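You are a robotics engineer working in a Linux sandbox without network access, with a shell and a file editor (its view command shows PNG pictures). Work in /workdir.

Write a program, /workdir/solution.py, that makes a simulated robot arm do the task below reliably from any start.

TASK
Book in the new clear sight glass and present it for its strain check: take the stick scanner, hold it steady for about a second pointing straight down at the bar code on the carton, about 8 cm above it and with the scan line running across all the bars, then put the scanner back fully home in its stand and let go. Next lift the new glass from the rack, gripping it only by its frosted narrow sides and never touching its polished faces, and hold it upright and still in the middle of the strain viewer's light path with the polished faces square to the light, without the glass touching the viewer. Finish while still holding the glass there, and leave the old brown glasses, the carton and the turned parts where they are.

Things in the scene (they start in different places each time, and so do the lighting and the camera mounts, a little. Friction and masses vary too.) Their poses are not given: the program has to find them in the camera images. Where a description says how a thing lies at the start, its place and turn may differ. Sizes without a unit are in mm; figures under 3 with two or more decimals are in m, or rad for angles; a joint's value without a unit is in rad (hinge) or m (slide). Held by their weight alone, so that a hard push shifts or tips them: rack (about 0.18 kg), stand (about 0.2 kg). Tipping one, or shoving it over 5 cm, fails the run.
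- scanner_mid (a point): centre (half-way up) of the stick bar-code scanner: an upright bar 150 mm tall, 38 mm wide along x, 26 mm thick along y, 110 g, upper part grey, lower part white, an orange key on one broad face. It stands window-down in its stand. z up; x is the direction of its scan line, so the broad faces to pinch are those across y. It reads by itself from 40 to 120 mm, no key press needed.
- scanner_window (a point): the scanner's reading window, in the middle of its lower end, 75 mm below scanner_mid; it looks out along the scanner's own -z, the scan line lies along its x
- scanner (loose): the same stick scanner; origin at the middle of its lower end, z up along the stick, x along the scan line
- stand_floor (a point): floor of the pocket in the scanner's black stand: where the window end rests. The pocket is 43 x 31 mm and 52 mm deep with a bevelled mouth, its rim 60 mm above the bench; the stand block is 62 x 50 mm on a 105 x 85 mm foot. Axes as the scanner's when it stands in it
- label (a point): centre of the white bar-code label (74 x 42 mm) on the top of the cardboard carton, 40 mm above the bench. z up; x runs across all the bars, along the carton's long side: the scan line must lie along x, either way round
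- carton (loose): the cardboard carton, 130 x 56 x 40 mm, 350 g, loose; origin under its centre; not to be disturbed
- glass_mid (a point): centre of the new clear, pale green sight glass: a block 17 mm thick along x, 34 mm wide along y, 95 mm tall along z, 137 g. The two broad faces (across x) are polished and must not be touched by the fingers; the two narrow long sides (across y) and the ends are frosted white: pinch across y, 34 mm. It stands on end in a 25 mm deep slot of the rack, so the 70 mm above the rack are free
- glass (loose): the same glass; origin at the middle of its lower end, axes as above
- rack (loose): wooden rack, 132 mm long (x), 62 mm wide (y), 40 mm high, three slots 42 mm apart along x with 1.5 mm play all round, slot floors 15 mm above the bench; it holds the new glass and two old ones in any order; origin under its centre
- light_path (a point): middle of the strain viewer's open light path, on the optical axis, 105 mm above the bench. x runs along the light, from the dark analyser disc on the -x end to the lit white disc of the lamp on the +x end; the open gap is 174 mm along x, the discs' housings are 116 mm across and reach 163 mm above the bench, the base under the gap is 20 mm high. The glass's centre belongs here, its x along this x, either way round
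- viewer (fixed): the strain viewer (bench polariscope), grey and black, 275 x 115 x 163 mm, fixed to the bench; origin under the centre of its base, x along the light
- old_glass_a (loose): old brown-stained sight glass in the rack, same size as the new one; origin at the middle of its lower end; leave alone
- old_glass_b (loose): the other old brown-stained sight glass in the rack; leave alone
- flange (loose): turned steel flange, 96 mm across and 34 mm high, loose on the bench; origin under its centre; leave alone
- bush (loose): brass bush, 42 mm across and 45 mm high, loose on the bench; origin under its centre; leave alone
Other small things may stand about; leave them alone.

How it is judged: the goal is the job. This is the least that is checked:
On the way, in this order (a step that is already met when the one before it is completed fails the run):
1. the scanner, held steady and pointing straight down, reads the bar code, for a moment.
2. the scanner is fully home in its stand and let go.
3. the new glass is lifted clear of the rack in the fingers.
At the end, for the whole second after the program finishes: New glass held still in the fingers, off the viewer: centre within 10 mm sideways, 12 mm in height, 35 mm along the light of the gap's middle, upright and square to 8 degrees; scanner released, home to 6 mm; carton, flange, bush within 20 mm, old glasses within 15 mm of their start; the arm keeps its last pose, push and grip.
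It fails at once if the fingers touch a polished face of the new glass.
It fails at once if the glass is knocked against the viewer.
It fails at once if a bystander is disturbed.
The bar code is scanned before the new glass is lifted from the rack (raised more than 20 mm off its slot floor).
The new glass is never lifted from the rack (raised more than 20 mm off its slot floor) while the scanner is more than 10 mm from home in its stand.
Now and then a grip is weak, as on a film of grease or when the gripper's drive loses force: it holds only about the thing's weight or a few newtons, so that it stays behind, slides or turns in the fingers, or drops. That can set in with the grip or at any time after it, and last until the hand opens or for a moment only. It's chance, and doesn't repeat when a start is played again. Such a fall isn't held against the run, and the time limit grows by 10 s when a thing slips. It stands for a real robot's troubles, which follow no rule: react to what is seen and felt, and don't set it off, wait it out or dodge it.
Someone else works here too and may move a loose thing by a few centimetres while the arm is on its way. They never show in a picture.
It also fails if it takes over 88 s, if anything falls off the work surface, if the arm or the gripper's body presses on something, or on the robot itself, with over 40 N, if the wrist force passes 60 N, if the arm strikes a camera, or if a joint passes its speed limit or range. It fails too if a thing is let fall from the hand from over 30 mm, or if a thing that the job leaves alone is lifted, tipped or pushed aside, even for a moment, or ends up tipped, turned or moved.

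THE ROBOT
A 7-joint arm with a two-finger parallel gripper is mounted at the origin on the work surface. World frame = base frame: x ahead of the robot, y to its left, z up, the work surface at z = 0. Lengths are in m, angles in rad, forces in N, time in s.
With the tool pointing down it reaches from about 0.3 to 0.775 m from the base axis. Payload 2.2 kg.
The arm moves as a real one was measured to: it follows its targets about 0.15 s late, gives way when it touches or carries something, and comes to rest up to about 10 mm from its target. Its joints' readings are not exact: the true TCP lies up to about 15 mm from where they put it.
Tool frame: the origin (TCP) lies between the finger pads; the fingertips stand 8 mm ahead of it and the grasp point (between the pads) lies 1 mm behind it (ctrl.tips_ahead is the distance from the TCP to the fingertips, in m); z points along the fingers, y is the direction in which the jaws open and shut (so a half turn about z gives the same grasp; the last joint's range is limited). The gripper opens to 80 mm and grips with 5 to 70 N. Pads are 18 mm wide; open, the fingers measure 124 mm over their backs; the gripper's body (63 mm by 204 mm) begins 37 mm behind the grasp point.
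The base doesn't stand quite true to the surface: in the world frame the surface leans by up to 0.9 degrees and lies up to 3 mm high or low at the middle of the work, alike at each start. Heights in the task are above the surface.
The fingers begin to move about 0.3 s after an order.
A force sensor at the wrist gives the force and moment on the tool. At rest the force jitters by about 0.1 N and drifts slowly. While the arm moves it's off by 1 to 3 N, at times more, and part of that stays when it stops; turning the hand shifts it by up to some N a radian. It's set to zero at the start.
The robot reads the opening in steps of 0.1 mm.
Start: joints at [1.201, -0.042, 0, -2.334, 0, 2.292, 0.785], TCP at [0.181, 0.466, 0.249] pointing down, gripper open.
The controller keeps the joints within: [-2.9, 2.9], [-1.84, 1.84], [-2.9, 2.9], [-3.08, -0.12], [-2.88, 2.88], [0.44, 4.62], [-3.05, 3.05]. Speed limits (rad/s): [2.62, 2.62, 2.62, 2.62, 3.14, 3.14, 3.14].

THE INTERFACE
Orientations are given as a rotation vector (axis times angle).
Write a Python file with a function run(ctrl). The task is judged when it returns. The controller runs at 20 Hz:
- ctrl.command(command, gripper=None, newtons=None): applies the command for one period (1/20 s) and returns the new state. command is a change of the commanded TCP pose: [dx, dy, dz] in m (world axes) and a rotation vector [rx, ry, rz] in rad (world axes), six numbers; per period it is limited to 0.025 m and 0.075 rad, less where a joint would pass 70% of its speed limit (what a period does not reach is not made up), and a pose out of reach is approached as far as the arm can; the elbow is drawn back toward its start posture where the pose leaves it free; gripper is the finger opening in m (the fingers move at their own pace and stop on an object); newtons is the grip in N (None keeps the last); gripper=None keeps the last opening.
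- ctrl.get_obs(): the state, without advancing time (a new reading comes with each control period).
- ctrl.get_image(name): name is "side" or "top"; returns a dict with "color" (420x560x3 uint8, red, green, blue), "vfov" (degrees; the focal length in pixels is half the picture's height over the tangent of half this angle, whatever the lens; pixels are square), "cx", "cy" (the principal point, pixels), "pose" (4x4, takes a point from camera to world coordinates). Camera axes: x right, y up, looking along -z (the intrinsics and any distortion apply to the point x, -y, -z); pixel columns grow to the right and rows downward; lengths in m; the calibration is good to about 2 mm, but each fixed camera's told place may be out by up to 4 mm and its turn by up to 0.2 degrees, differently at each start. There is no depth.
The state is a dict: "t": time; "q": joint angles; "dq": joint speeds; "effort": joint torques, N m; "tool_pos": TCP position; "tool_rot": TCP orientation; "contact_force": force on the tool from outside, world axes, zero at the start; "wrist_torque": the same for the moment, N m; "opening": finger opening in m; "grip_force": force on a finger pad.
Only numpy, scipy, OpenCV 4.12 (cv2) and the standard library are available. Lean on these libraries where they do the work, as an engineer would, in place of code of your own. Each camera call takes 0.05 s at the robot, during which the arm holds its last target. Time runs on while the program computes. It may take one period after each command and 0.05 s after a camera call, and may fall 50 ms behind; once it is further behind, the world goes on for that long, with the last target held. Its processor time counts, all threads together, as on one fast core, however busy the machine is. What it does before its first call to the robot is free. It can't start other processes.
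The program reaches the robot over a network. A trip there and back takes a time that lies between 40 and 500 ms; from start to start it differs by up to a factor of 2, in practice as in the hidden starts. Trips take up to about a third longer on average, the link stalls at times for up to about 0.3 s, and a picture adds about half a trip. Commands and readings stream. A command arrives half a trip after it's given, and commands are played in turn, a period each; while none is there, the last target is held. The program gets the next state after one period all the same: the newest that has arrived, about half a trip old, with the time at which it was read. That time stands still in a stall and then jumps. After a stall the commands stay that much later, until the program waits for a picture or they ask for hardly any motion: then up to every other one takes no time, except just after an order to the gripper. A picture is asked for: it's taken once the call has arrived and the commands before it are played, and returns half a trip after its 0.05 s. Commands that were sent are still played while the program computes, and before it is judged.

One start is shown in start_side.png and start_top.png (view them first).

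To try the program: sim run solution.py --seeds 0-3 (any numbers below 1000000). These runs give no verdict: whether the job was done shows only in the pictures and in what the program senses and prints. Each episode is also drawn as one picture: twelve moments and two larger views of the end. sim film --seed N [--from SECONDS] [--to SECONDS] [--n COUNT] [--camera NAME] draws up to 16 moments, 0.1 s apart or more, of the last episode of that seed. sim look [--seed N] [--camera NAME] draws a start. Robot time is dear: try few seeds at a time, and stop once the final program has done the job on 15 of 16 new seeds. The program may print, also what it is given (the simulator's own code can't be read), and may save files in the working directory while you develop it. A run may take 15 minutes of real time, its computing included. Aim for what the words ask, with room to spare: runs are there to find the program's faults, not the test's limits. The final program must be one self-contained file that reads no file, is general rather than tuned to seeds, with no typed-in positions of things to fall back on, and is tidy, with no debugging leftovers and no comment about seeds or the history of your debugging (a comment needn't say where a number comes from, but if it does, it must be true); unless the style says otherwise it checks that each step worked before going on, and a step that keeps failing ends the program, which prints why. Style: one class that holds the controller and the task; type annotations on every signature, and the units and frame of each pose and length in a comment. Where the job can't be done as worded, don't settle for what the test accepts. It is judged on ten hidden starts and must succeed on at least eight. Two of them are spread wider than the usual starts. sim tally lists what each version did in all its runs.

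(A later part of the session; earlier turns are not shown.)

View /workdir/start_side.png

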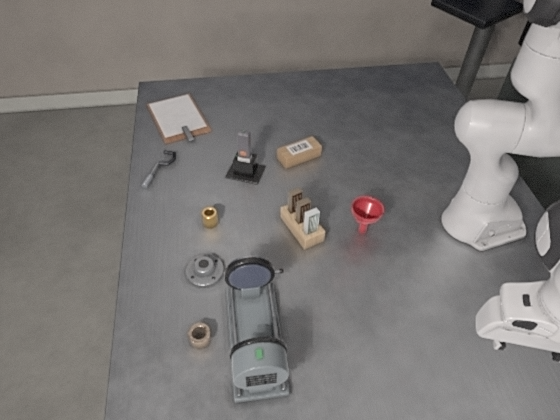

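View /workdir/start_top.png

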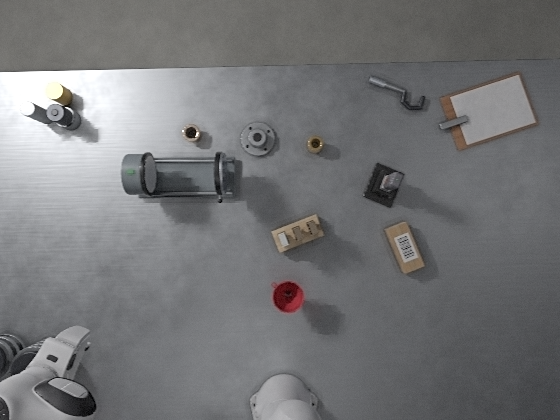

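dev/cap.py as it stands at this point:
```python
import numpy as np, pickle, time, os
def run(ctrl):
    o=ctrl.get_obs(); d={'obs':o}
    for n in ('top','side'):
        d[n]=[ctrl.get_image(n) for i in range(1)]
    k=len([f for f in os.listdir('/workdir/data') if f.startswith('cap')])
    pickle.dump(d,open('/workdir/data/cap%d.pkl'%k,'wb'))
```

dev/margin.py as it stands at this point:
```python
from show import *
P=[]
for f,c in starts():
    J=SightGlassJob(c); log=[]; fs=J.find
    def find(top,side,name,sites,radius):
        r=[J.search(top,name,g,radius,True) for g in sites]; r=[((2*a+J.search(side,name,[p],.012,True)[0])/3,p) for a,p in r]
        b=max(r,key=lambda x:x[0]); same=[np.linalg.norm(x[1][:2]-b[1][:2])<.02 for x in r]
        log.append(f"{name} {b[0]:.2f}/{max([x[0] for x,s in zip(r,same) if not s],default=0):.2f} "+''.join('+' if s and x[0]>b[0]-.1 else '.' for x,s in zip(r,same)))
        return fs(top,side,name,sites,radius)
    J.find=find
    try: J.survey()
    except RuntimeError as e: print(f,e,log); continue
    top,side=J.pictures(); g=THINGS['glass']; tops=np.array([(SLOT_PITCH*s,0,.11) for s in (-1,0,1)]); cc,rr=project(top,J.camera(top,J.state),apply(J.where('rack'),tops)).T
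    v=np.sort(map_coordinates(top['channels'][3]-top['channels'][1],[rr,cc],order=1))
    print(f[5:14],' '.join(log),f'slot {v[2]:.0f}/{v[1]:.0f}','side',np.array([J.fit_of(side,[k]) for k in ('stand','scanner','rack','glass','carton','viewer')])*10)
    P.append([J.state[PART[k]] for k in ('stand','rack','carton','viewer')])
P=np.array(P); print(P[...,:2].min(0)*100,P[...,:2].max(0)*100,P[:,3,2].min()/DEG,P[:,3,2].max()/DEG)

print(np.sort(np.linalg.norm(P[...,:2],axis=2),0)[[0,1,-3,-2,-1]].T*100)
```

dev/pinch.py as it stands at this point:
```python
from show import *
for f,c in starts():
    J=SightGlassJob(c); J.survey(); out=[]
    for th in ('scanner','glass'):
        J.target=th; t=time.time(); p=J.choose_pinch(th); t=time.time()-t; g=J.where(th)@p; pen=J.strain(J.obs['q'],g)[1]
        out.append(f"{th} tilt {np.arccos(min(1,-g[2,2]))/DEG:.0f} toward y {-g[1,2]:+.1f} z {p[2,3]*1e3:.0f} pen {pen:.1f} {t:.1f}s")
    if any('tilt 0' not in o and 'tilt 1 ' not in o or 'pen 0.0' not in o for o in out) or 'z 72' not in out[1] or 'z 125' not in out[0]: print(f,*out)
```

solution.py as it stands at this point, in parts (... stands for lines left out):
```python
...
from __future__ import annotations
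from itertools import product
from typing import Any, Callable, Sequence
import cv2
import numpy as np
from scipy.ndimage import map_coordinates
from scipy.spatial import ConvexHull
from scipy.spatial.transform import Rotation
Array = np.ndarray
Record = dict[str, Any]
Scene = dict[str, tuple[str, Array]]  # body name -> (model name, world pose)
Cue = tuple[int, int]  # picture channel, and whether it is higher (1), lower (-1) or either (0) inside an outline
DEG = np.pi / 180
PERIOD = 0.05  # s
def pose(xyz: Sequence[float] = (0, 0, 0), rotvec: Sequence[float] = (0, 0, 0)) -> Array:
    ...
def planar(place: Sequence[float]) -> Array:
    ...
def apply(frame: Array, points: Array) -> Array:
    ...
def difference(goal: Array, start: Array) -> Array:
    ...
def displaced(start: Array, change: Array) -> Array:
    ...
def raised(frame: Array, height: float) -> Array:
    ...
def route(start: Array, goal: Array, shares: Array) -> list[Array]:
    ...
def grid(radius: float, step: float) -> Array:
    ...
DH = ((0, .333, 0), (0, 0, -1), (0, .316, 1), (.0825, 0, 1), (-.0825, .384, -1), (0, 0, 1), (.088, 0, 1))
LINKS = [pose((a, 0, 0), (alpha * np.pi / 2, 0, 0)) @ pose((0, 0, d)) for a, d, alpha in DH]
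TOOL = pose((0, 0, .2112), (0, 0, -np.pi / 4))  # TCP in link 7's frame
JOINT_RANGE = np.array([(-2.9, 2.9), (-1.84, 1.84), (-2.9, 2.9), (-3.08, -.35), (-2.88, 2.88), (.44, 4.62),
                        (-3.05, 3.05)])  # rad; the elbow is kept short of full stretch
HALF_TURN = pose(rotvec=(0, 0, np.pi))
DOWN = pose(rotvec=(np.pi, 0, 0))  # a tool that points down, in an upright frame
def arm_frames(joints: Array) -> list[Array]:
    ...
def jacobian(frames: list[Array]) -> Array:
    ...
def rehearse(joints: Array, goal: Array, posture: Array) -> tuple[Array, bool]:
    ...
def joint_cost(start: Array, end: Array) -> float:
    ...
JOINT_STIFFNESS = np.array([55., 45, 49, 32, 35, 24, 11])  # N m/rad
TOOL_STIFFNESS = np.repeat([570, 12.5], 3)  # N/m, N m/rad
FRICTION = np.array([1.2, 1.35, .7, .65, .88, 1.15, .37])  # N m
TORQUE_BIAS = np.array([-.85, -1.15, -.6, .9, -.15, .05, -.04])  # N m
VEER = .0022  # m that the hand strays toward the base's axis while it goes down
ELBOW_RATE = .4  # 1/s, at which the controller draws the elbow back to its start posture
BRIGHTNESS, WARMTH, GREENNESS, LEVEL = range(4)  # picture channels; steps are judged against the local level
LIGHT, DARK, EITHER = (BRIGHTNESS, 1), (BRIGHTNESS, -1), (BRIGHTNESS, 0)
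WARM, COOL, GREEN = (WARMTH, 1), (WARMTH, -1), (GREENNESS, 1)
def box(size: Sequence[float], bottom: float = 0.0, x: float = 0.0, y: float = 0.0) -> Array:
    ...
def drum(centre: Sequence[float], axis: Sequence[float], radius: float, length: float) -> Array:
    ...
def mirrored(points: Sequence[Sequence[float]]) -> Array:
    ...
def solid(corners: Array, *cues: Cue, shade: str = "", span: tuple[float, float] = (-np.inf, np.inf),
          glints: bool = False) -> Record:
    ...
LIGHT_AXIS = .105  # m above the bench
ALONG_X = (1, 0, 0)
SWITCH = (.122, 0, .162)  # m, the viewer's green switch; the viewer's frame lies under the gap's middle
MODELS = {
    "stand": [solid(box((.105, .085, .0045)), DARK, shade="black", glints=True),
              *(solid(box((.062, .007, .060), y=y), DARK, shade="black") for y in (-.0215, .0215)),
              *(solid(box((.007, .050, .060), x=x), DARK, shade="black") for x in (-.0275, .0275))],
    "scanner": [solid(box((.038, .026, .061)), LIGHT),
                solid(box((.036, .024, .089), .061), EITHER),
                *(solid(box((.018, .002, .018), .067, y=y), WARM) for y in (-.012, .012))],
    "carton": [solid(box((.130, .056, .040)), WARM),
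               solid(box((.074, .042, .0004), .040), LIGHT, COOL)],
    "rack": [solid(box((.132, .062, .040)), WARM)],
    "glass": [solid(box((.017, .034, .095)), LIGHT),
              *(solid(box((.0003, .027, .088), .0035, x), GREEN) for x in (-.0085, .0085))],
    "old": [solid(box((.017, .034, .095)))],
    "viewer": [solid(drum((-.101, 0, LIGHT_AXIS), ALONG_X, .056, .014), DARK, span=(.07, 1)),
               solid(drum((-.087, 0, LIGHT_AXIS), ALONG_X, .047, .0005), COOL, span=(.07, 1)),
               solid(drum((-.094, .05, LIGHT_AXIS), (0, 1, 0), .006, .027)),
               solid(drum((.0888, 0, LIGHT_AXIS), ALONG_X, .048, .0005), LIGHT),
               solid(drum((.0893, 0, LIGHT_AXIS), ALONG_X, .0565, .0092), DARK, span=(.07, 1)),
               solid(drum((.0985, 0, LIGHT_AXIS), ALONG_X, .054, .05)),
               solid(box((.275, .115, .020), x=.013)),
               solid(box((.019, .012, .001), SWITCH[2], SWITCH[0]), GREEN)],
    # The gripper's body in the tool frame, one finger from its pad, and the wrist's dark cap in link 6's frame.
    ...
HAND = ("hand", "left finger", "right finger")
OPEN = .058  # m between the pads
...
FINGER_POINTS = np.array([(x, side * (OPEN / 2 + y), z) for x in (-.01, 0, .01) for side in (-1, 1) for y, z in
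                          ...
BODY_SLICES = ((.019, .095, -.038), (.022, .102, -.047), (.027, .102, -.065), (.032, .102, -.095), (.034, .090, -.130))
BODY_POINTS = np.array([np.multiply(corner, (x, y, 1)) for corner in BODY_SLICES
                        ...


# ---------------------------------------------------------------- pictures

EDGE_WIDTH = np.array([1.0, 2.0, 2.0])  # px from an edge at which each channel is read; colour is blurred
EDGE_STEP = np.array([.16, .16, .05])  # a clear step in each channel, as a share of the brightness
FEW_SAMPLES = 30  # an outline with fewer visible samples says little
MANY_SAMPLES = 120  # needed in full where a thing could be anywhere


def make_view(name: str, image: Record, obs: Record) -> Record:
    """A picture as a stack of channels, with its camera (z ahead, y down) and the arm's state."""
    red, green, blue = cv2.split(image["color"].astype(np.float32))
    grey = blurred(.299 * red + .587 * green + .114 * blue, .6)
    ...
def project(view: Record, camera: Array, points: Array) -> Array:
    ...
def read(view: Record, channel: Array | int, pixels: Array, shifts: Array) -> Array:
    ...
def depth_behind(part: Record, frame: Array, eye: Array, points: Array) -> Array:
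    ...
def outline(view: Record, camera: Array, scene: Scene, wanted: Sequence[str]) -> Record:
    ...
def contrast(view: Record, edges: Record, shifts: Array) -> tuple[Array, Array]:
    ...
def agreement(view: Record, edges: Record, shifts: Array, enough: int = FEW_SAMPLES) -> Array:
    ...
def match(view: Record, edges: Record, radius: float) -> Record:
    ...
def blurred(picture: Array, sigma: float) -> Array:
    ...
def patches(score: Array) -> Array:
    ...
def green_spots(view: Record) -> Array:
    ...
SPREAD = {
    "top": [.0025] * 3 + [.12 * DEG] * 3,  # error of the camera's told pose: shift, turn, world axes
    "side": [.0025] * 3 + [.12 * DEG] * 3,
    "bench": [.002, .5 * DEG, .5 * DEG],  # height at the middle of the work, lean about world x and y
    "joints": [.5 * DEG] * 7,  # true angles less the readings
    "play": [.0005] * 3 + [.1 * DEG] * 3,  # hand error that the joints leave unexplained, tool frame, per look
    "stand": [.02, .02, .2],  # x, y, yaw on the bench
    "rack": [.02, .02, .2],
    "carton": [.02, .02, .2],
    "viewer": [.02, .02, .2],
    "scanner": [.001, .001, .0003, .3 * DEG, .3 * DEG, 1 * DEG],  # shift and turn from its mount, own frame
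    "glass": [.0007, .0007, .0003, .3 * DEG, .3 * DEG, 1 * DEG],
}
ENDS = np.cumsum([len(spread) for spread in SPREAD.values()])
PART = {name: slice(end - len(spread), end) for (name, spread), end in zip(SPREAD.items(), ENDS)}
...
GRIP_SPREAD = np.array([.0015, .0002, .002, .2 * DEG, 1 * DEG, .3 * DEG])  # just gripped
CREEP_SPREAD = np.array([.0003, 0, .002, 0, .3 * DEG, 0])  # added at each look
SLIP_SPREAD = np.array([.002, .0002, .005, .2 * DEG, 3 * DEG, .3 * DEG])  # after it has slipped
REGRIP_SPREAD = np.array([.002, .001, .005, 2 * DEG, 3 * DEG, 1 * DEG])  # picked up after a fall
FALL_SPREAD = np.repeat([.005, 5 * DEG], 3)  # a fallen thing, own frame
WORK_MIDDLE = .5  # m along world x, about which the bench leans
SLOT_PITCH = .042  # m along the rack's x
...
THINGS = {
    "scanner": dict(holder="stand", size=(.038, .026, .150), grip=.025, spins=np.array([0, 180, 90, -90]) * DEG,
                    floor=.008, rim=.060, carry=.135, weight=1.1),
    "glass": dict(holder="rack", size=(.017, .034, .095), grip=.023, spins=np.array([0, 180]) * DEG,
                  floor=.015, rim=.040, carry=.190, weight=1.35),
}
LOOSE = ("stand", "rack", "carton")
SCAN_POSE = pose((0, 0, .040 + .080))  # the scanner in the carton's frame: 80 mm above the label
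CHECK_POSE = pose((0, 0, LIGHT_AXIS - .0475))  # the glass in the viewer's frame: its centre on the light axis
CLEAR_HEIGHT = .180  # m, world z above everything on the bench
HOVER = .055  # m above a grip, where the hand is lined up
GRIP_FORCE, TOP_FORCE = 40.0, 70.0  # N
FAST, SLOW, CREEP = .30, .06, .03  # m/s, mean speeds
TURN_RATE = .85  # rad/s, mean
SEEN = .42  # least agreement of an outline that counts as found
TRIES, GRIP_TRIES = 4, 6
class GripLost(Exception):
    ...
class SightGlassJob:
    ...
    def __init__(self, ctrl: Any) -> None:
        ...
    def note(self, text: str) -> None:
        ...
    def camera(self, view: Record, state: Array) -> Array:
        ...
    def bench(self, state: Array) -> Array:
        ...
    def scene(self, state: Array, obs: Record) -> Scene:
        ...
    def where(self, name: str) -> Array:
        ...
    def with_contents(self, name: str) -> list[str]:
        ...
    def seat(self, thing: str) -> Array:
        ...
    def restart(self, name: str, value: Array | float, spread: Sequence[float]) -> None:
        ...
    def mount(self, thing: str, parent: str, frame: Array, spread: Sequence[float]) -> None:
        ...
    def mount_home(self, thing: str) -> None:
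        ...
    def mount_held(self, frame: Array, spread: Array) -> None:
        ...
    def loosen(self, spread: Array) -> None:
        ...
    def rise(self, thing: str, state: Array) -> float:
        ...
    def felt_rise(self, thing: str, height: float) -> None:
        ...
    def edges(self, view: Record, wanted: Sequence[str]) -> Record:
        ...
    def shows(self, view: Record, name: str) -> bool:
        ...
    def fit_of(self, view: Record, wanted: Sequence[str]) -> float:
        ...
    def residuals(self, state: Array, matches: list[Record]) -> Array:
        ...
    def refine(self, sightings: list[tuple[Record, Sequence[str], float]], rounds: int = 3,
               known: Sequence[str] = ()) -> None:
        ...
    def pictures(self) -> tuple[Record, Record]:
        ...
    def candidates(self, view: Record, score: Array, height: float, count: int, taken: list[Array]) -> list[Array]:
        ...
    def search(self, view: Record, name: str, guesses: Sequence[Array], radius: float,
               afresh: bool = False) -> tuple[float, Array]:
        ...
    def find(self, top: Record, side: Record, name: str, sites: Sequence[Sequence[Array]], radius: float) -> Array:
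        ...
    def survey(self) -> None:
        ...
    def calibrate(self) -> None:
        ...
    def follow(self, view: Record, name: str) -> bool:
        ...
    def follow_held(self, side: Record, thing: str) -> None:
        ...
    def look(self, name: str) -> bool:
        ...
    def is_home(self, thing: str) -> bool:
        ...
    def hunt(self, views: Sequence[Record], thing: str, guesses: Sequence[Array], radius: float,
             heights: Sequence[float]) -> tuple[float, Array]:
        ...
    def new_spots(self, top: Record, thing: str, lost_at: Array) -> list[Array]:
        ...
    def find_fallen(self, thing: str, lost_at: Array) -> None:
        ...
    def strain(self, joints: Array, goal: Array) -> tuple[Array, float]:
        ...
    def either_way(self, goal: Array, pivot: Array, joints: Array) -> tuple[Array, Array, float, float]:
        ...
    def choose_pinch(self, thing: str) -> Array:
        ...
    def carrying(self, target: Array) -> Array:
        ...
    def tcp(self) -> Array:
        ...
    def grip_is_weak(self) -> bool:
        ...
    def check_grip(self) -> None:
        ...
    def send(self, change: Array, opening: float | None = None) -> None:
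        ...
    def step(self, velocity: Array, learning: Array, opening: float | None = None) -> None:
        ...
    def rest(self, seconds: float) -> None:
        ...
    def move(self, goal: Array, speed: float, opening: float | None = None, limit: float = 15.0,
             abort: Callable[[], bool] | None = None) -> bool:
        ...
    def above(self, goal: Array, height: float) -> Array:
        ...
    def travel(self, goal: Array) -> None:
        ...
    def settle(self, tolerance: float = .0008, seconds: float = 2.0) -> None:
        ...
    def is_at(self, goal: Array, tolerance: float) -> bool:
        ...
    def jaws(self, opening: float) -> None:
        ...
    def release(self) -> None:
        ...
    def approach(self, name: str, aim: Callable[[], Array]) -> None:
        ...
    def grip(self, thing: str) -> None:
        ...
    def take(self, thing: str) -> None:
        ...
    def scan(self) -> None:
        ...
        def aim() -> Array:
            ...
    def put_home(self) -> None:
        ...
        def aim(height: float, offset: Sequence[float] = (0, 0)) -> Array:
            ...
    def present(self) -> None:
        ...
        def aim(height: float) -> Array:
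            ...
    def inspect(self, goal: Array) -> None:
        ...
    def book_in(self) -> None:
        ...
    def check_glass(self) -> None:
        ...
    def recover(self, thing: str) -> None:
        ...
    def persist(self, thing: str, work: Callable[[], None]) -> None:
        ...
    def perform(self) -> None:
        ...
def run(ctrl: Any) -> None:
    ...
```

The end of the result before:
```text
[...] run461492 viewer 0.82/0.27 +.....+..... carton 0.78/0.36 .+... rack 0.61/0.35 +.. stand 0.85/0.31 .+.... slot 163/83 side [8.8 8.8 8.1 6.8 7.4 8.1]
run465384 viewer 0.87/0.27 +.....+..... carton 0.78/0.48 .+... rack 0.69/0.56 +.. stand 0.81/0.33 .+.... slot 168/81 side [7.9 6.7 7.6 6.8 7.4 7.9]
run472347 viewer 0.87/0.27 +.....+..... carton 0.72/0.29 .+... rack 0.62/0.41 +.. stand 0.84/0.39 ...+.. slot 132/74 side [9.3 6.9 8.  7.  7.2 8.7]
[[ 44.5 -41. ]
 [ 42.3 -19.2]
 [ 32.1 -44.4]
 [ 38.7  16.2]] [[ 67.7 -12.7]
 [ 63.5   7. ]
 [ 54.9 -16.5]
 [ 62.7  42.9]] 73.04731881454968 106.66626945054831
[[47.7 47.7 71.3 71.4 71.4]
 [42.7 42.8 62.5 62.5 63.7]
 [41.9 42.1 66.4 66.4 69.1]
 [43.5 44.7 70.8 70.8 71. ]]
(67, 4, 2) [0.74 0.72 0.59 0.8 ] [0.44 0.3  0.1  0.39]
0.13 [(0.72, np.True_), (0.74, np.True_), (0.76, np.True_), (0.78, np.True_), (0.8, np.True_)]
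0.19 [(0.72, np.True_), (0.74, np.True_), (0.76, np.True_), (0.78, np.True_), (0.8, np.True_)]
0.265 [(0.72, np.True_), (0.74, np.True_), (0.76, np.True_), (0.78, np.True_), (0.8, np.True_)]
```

```bash
cd /workdir && export OMP_NUM_THREADS=1; sed -i 's/^MANY_SAMPLES = 120/MANY_SAMPLES = 100/' solution.py; sim run dev/cap.py --seeds 400-447 | tail -1; (python3 dev/margin.py > data/m.txt &  python3 dev/pinch.py; wait); tail -12 data/m.txt | cut -c1-120; python3 - <<'E'
import re,numpy as np
Ls=[l for l in open('/workdir/data/m.txt') if 'viewer' in l]; print([l for l in Ls if 'cannot' in l])
A=np.array([[list(map(float,m)) for m in re.findall(r'(\d\.\d\d)/(\d\.\d\d)',l)] for l in Ls]); print(A.shape,A[...,0].min(0),(A[...,0]-A[...,1]).min(0))
S=np.array([list(map(float,l.split('[')[1].strip(']\n').split())) for l in Ls]); print(S.min(0))
for i in set([*A[...,0].argmin(0),*(A[...,0]-A[...,1]).argmin(0),*S.argmin(0)]): print(Ls[i],end='')
sl=np.array([list(map(float,re.search(r'slot (\d+)/(\d+)',l).groups())) for l in Ls]); print((sl[:,0]/sl[:,1]).min())
for k in range(4):
    import collections; print(collections.Counter(re.findall(r' ([+.]{3,}) ',l)[k].index('+') for l in Ls))
E
```

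```text
48 run
data/cap36.pkl scanner tilt 1 toward y +0.0 z 125 pen 0.0 0.1s glass tilt 1 toward y +0.0 z 72 pen 0.3 0.2s
data/cap53.pkl scanner tilt 1 toward y +0.0 z 125 pen 0.0 0.2s glass tilt 1 toward y +0.0 z 72 pen 0.1 0.3s
data/run448490.pkl scanner tilt 1 toward y +0.0 z 125 pen 0.0 0.2s glass tilt 36 toward y +0.6 z 72 pen 0.8 0.8s
data/run461492.pkl scanner tilt 1 toward y +0.0 z 125 pen 0.0 0.1s glass tilt 0 toward y +0.0 z 72 pen 1.4 0.2s
run472347 viewer 0.87/0.29 +.....+..... carton 0.72/0.29 .+... rack 0.72/0.48 +.. stand 0.84/0.40 ...+.. slot 132/74 sid
[[ 44.5 -44.7]
 [ 41.8 -19.2]
 [ 32.1 -46.4]
 [ 36.1  16.2]] [[ 69.9 -11.5]
 [ 65.9  10. ]
 [ 55.8 -15.8]
 [ 62.7  43.7]] 73.04731881454968 106.66626945054831
[[47.7 47.7 71.4 71.5 71.8]
 [41.9 42.7 63.7 65.9 66.2]
 [41.9 42.1 68.7 69.1 69.3]
 [42.  43.5 70.8 70.8 71. ]]
[]
(115, 4, 2) [0.74 0.7  0.69 0.79] [0.39 0.28 0.12 0.39]
[6.9 4.9 6.1 4.4 6.4 6.9]
cap38.pkl viewer 0.87/0.29 +.....+..... carton 0.80/0.48 +.... rack 0.75/0.63 +.. stand 0.84/0.36 .+.... slot 165/80 side [9.  7.3 7.8 6.6 7.3 7.9]
cap1.pkl viewer 0.80/0.23 +.....+..... carton 0.79/0.38 +.... rack 0.84/0.51 +.. stand 0.85/0.30 .+.... slot 221/114 side [8.6 8.2 8.7 4.4 7.6 7.9]
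cap70.pkl viewer 0.85/0.46 +.....+..... carton 0.74/0.33 .+... rack 0.75/0.49 +.. stand 0.81/0.38 ...+.. slot 156/80 side [9.4 6.3 7.7 6.2 7.1 7.4]
cap73.pkl viewer 0.87/0.28 +.....+..... carton 0.80/0.52 +.... rack 0.84/0.61 +.. stand 0.82/0.39 .+.... slot 177/86 side [9.  6.8 8.4 6.4 7.3 8.4]
cap2.pkl viewer 0.88/0.27 +.....+..... carton 0.79/0.37 .+... rack 0.79/0.53 +.. stand 0.83/0.44 +..... slot 162/73 side [8.9 8.2 8.1 6.8 7.7 8.4]
cap79.pkl viewer 0.74/0.26 +.....+..... carton 0.70/0.33 .+... rack 0.71/0.36 +.. stand 0.87/0.35 +..... slot 182/98 side [9.4 6.4 8.2 6.7 6.4 7.9]
cap78.pkl viewer 0.87/0.30 +.....+..... carton 0.80/0.38 .+... rack 0.73/0.49 +.. stand 0.87/0.38 .+.... slot 162/76 side [9.2 6.5 6.1 5.  7.6 8.3]
cap22.pkl viewer 0.87/0.30 +.....+..... carton 0.80/0.28 +.++. rack 0.69/0.39 ++. stand 0.88/0.34 +..... slot 179/88 side [9.1 8.  7.2 6.  7.2 8.7]
cap29.pkl viewer 0.86/0.25 +.....+..... carton 0.77/0.34 +.... rack 0.82/0.57 +.. stand 0.82/0.36 ..+... slot 157/79 side [6.9 8.5 8.6 6.3 6.9 7.8]
cap31.pkl viewer 0.84/0.37 +.....+..... carton 0.78/0.29 .+... rack 0.84/0.47 +.. stand 0.86/0.37 .+.... slot 171/83 side [9.3 8.4 8.2 6.7 7.3 6.9]
cap34.pkl viewer 0.86/0.31 +.....+..... carton 0.75/0.37 .+... rack 0.74/0.47 +.. stand 0.80/0.35 .+.... slot 148/80 side [8.9 4.9 7.9 6.2 7.1 8.2]
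cap64.pkl viewer 0.85/0.38 +.....+..... carton 0.75/0.27 +.... rack 0.85/0.43 +.. stand 0.79/0.30 ..+... slot 169/88 side [7.8 8.2 8.7 6.3 7.4 8.3]
cap36.pkl viewer 0.74/0.22 +.....+..... carton 0.74/0.35 .+... rack 0.75/0.47 +.. stand 0.86/0.33 .+.... slot 206/116 side [9.8 7.  7.1 4.9 7.2 7.8]
1.7758620689655173
Counter({0: 115})
Counter({1: 82, 0: 30, 2: 2, 3: 1})
Counter({0: 114, 1: 1})
Counter({1: 59, 0: 27, 2: 24, 3: 5})
```

```bash
cd /workdir && sim run solution.py --seeds 304 | grep -v -E "printed|drawn"; sim run solution.py --seeds 500-507 | grep -v -E "printed|drawn"; sim tally | tail -1
```

```text
seed 304: ran (46.9 s, 4.08 s of it while the program computed)
  peaks (forces smoothed over 0.04 s; joint_speed as a share of its limit): {'wrist_N': 4.57, 'joint_speed': 0.32}
    done: the glass is held in the light path
1 run
seed 500: ran (48.35 s, 4.62 s of it while the program computed)
  peaks (forces smoothed over 0.04 s; joint_speed as a share of its limit): {'wrist_N': 5.12, 'joint_speed': 0.47}
    done: the glass is held in the light path
seed 501: ran (46.28 s, 5.19 s of it while the program computed)
  peaks (forces smoothed over 0.04 s; joint_speed as a share of its limit): {'wrist_N': 6.05, 'joint_speed': 0.41}
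    done: the glass is held in the light path
seed 502: ran (47.25 s, 4.12 s of it while the program computed)
  peaks (forces smoothed over 0.04 s; joint_speed as a share of its limit): {'wrist_N': 5.03, 'joint_speed': 0.42}
    done: the glass is held in the light path
seed 503: ran (53.28 s, 4.97 s of it while the program computed)
  peaks (forces smoothed over 0.04 s; joint_speed as a share of its limit): {'wrist_N': 5.14, 'joint_speed': 0.34}
    done: the glass is held in the light path
seed 504: ran (57.36 s, 6.11 s of it while the program computed)
  peaks (forces smoothed over 0.04 s; joint_speed as a share of its limit): {'wrist_N': 3.98, 'joint_speed': 0.35}
    37.6 s: the grip is giving: squeezing harder
    38.0 s: the grip on the glass is giving
    done: the glass is held in the light path
seed 505: ran (64.47 s, 5.32 s of it while the program computed)
  peaks (forces smoothed over 0.04 s; joint_speed as a share of its limit): {'wrist_N': 5.59, 'joint_speed': 0.34}
    12.7 s: the grip is giving: squeezing harder
    13.7 s: the grip on the scanner is giving
    21.3 s: the grip is giving: squeezing harder
    22.0 s: the grip on the scanner is giving
    done: the glass is held in the light path
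seed 506: ran (47.82 s, 4.38 s of it while the program computed)
  peaks (forces smoothed over 0.04 s; joint_speed as a share of its limit): {'wrist_N': 4.81, 'joint_speed': 0.32}
    done: the glass is held in the light path
seed 507: ran (53.37 s, 5.22 s of it while the program computed)
  peaks (forces smoothed over 0.04 s; joint_speed as a share of its limit): {'wrist_N': 5.47, 'joint_speed': 0.38}
    done: the glass is held in the light path
8 run
version 18, solution.py as it stands: 9 runs, on seeds 304,500-507; peak wrist force 6 N, highest fall 0 mm, largest shift of a thing to be left alone 1 mm
```

```bash
cd /workdir && sim run solution.py --seeds 508-515 | grep -v -E "printed|drawn"; sim tally | tail -1; python3 - <<'E'
import cv2,glob,os,numpy as np
for nm,ss in (('a',range(500,508)),('b',range(508,516))):
    T=[]
    for s in ss:
        f=max(glob.glob(f'pics/film_*_{s}.png'),key=os.path.getmtime); im=cv2.imread(f)[675:,600:]; im=im[60:450,120:520].copy(); im=cv2.resize(im,None,fx=1.25,fy=1.25,interpolation=cv2.INTER_CUBIC); cv2.putText(im,str(s),(5,20),0,.7,(0,255,255),2); T.append(im)
    cv2.imwrite(f'data/end_{nm}.png',np.vstack([np.hstack(T[:4]),np.hstack(T[4:])]))
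E
```

View /workdir/data/end_a.png

View /workdir/data/end_b.png

```text
seed 508: ran (46.55 s, 4.25 s of it while the program computed)
  peaks (forces smoothed over 0.04 s; joint_speed as a share of its limit): {'wrist_N': 6.16, 'joint_speed': 0.33}
    done: the glass is held in the light path
seed 509: ran (50.61 s, 5.09 s of it while the program computed)
  peaks (forces smoothed over 0.04 s; joint_speed as a share of its limit): {'wrist_N': 6.46, 'joint_speed': 0.35}
    done: the glass is held in the light path
seed 510: ran (62.93 s, 4.85 s of it while the program computed)
  peaks (forces smoothed over 0.04 s; joint_speed as a share of its limit): {'wrist_N': 8.62, 'joint_speed': 0.46}
    13.1 s: the grip is giving: squeezing harder
    14.7 s: the grip on the scanner is giving
    38.0 s: the scanner did not go home
    done: the glass is held in the light path
seed 511: ran (62.42 s, 6.79 s of it while the program computed)
  peaks (forces smoothed over 0.04 s; joint_speed as a share of its limit): {'wrist_N': 5.37, 'joint_speed': 0.39}
    14.6 s: the grip is giving: squeezing harder
    15.0 s: the grip on the scanner is giving
    done: the glass is held in the light path
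seed 512: ran (50.26 s, 5.88 s of it while the program computed)
  peaks (forces smoothed over 0.04 s; joint_speed as a share of its limit): {'wrist_N': 4.28, 'joint_speed': 0.48}
    done: the glass is held in the light path
seed 513: ran (48.89 s, 4.53 s of it while the program computed)
  peaks (forces smoothed over 0.04 s; joint_speed as a share of its limit): {'wrist_N': 5.31, 'joint_speed': 0.45}
    done: the glass is held in the light path
seed 514: ran (46.29 s, 4.29 s of it while the program computed)
  peaks (forces smoothed over 0.04 s; joint_speed as a share of its limit): {'wrist_N': 5.53, 'joint_speed': 0.32}
    done: the glass is held in the light path
seed 515: ran (46.91 s, 4.33 s of it while the program computed)
  peaks (forces smoothed over 0.04 s; joint_speed as a share of its limit): {'wrist_N': 3.11, 'joint_speed': 0.48}
    done: the glass is held in the light path
8 run
version 18, solution.py as it stands: 17 runs, on seeds 304,500-515; peak wrist force 9 N, highest fall 0 mm, largest shift of a thing to be left alone 1 mm
```

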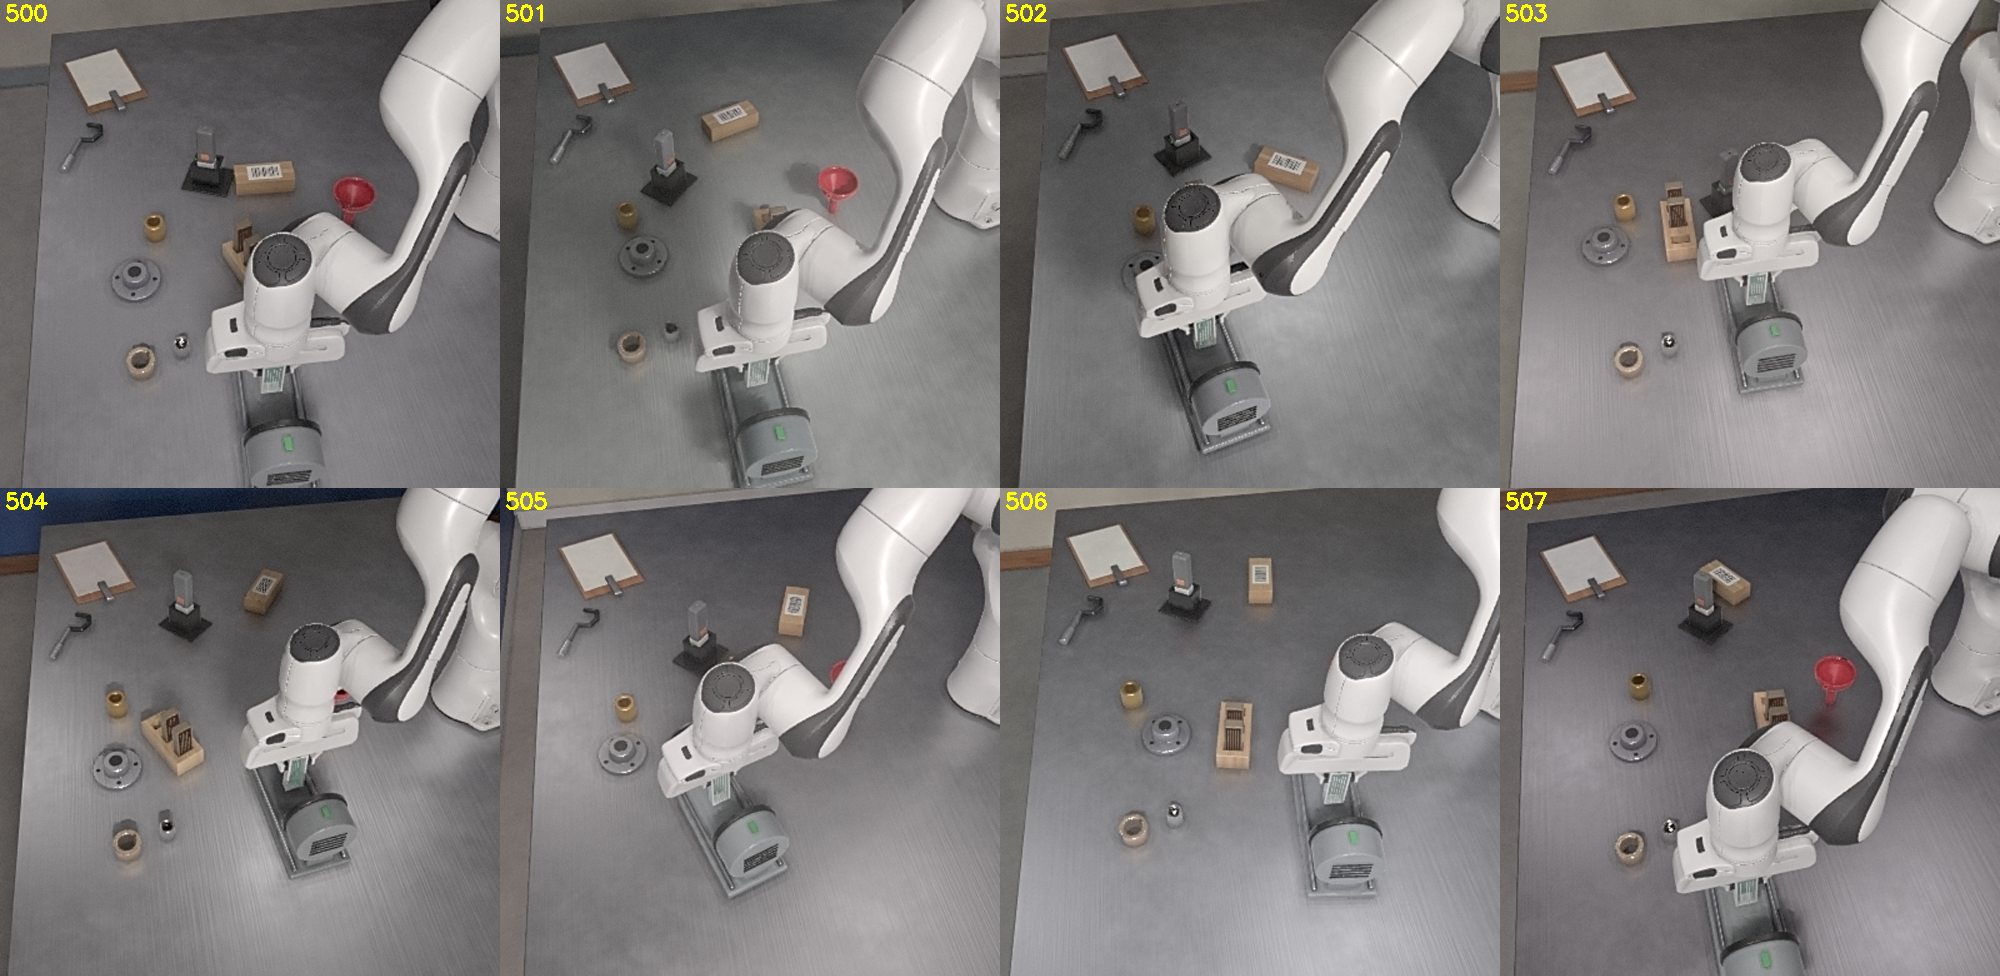

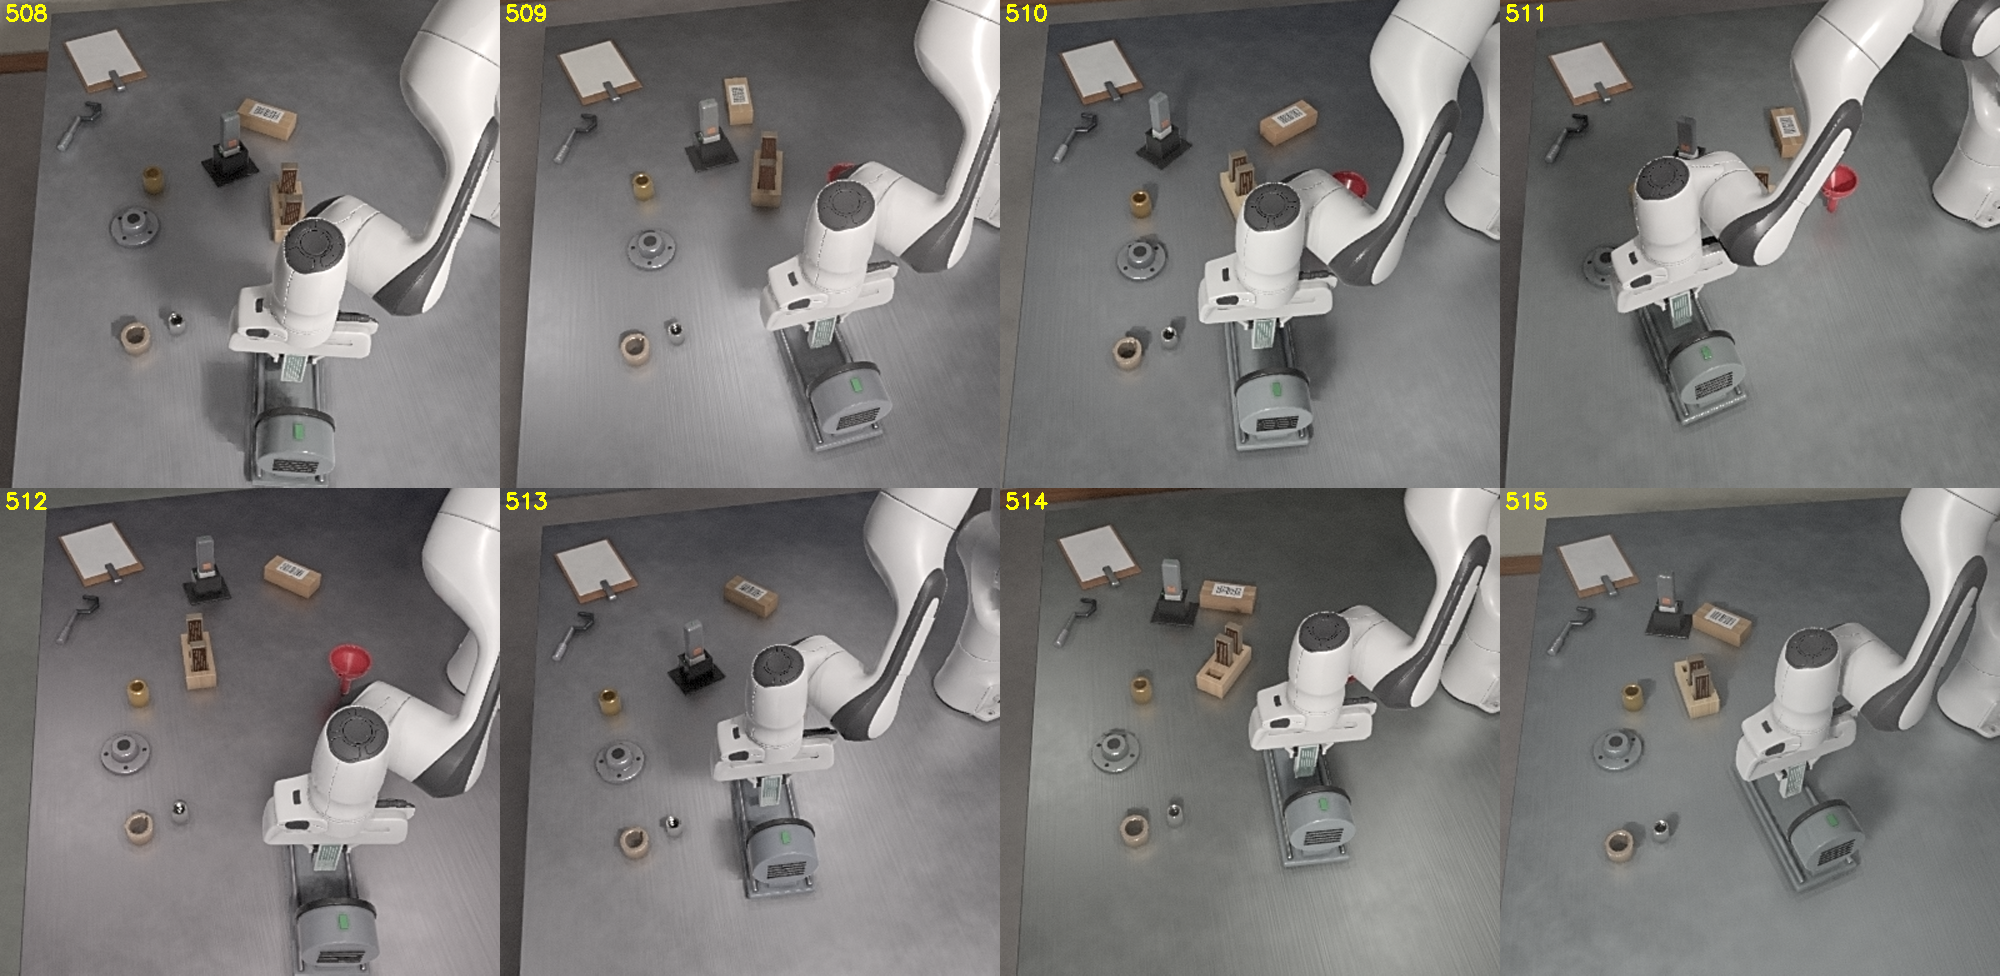

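```bash
cd /workdir && grep -n -i -E "seed|debug|todo|open\(|pickle" solution.py; grep -n "^import\|^from\|^class" solution.py; wc -l solution.py; sim tally | tail -1
```

```text
10:from __future__ import annotations
12:from itertools import product
13:from typing import Any, Callable, Sequence
15:import cv2
16:import numpy as np
17:from scipy.ndimage import map_coordinates
18:from scipy.spatial import ConvexHull
19:from scipy.spatial.transform import Rotation
393:class GripLost(Exception):
397:class SightGlassJob:
1187 solution.py
version 18, solution.py as it stands: 17 runs, on seeds 304,500-515; peak wrist force 9 N, highest fall 0 mm, largest shift of a thing to be left alone 1 mm
```

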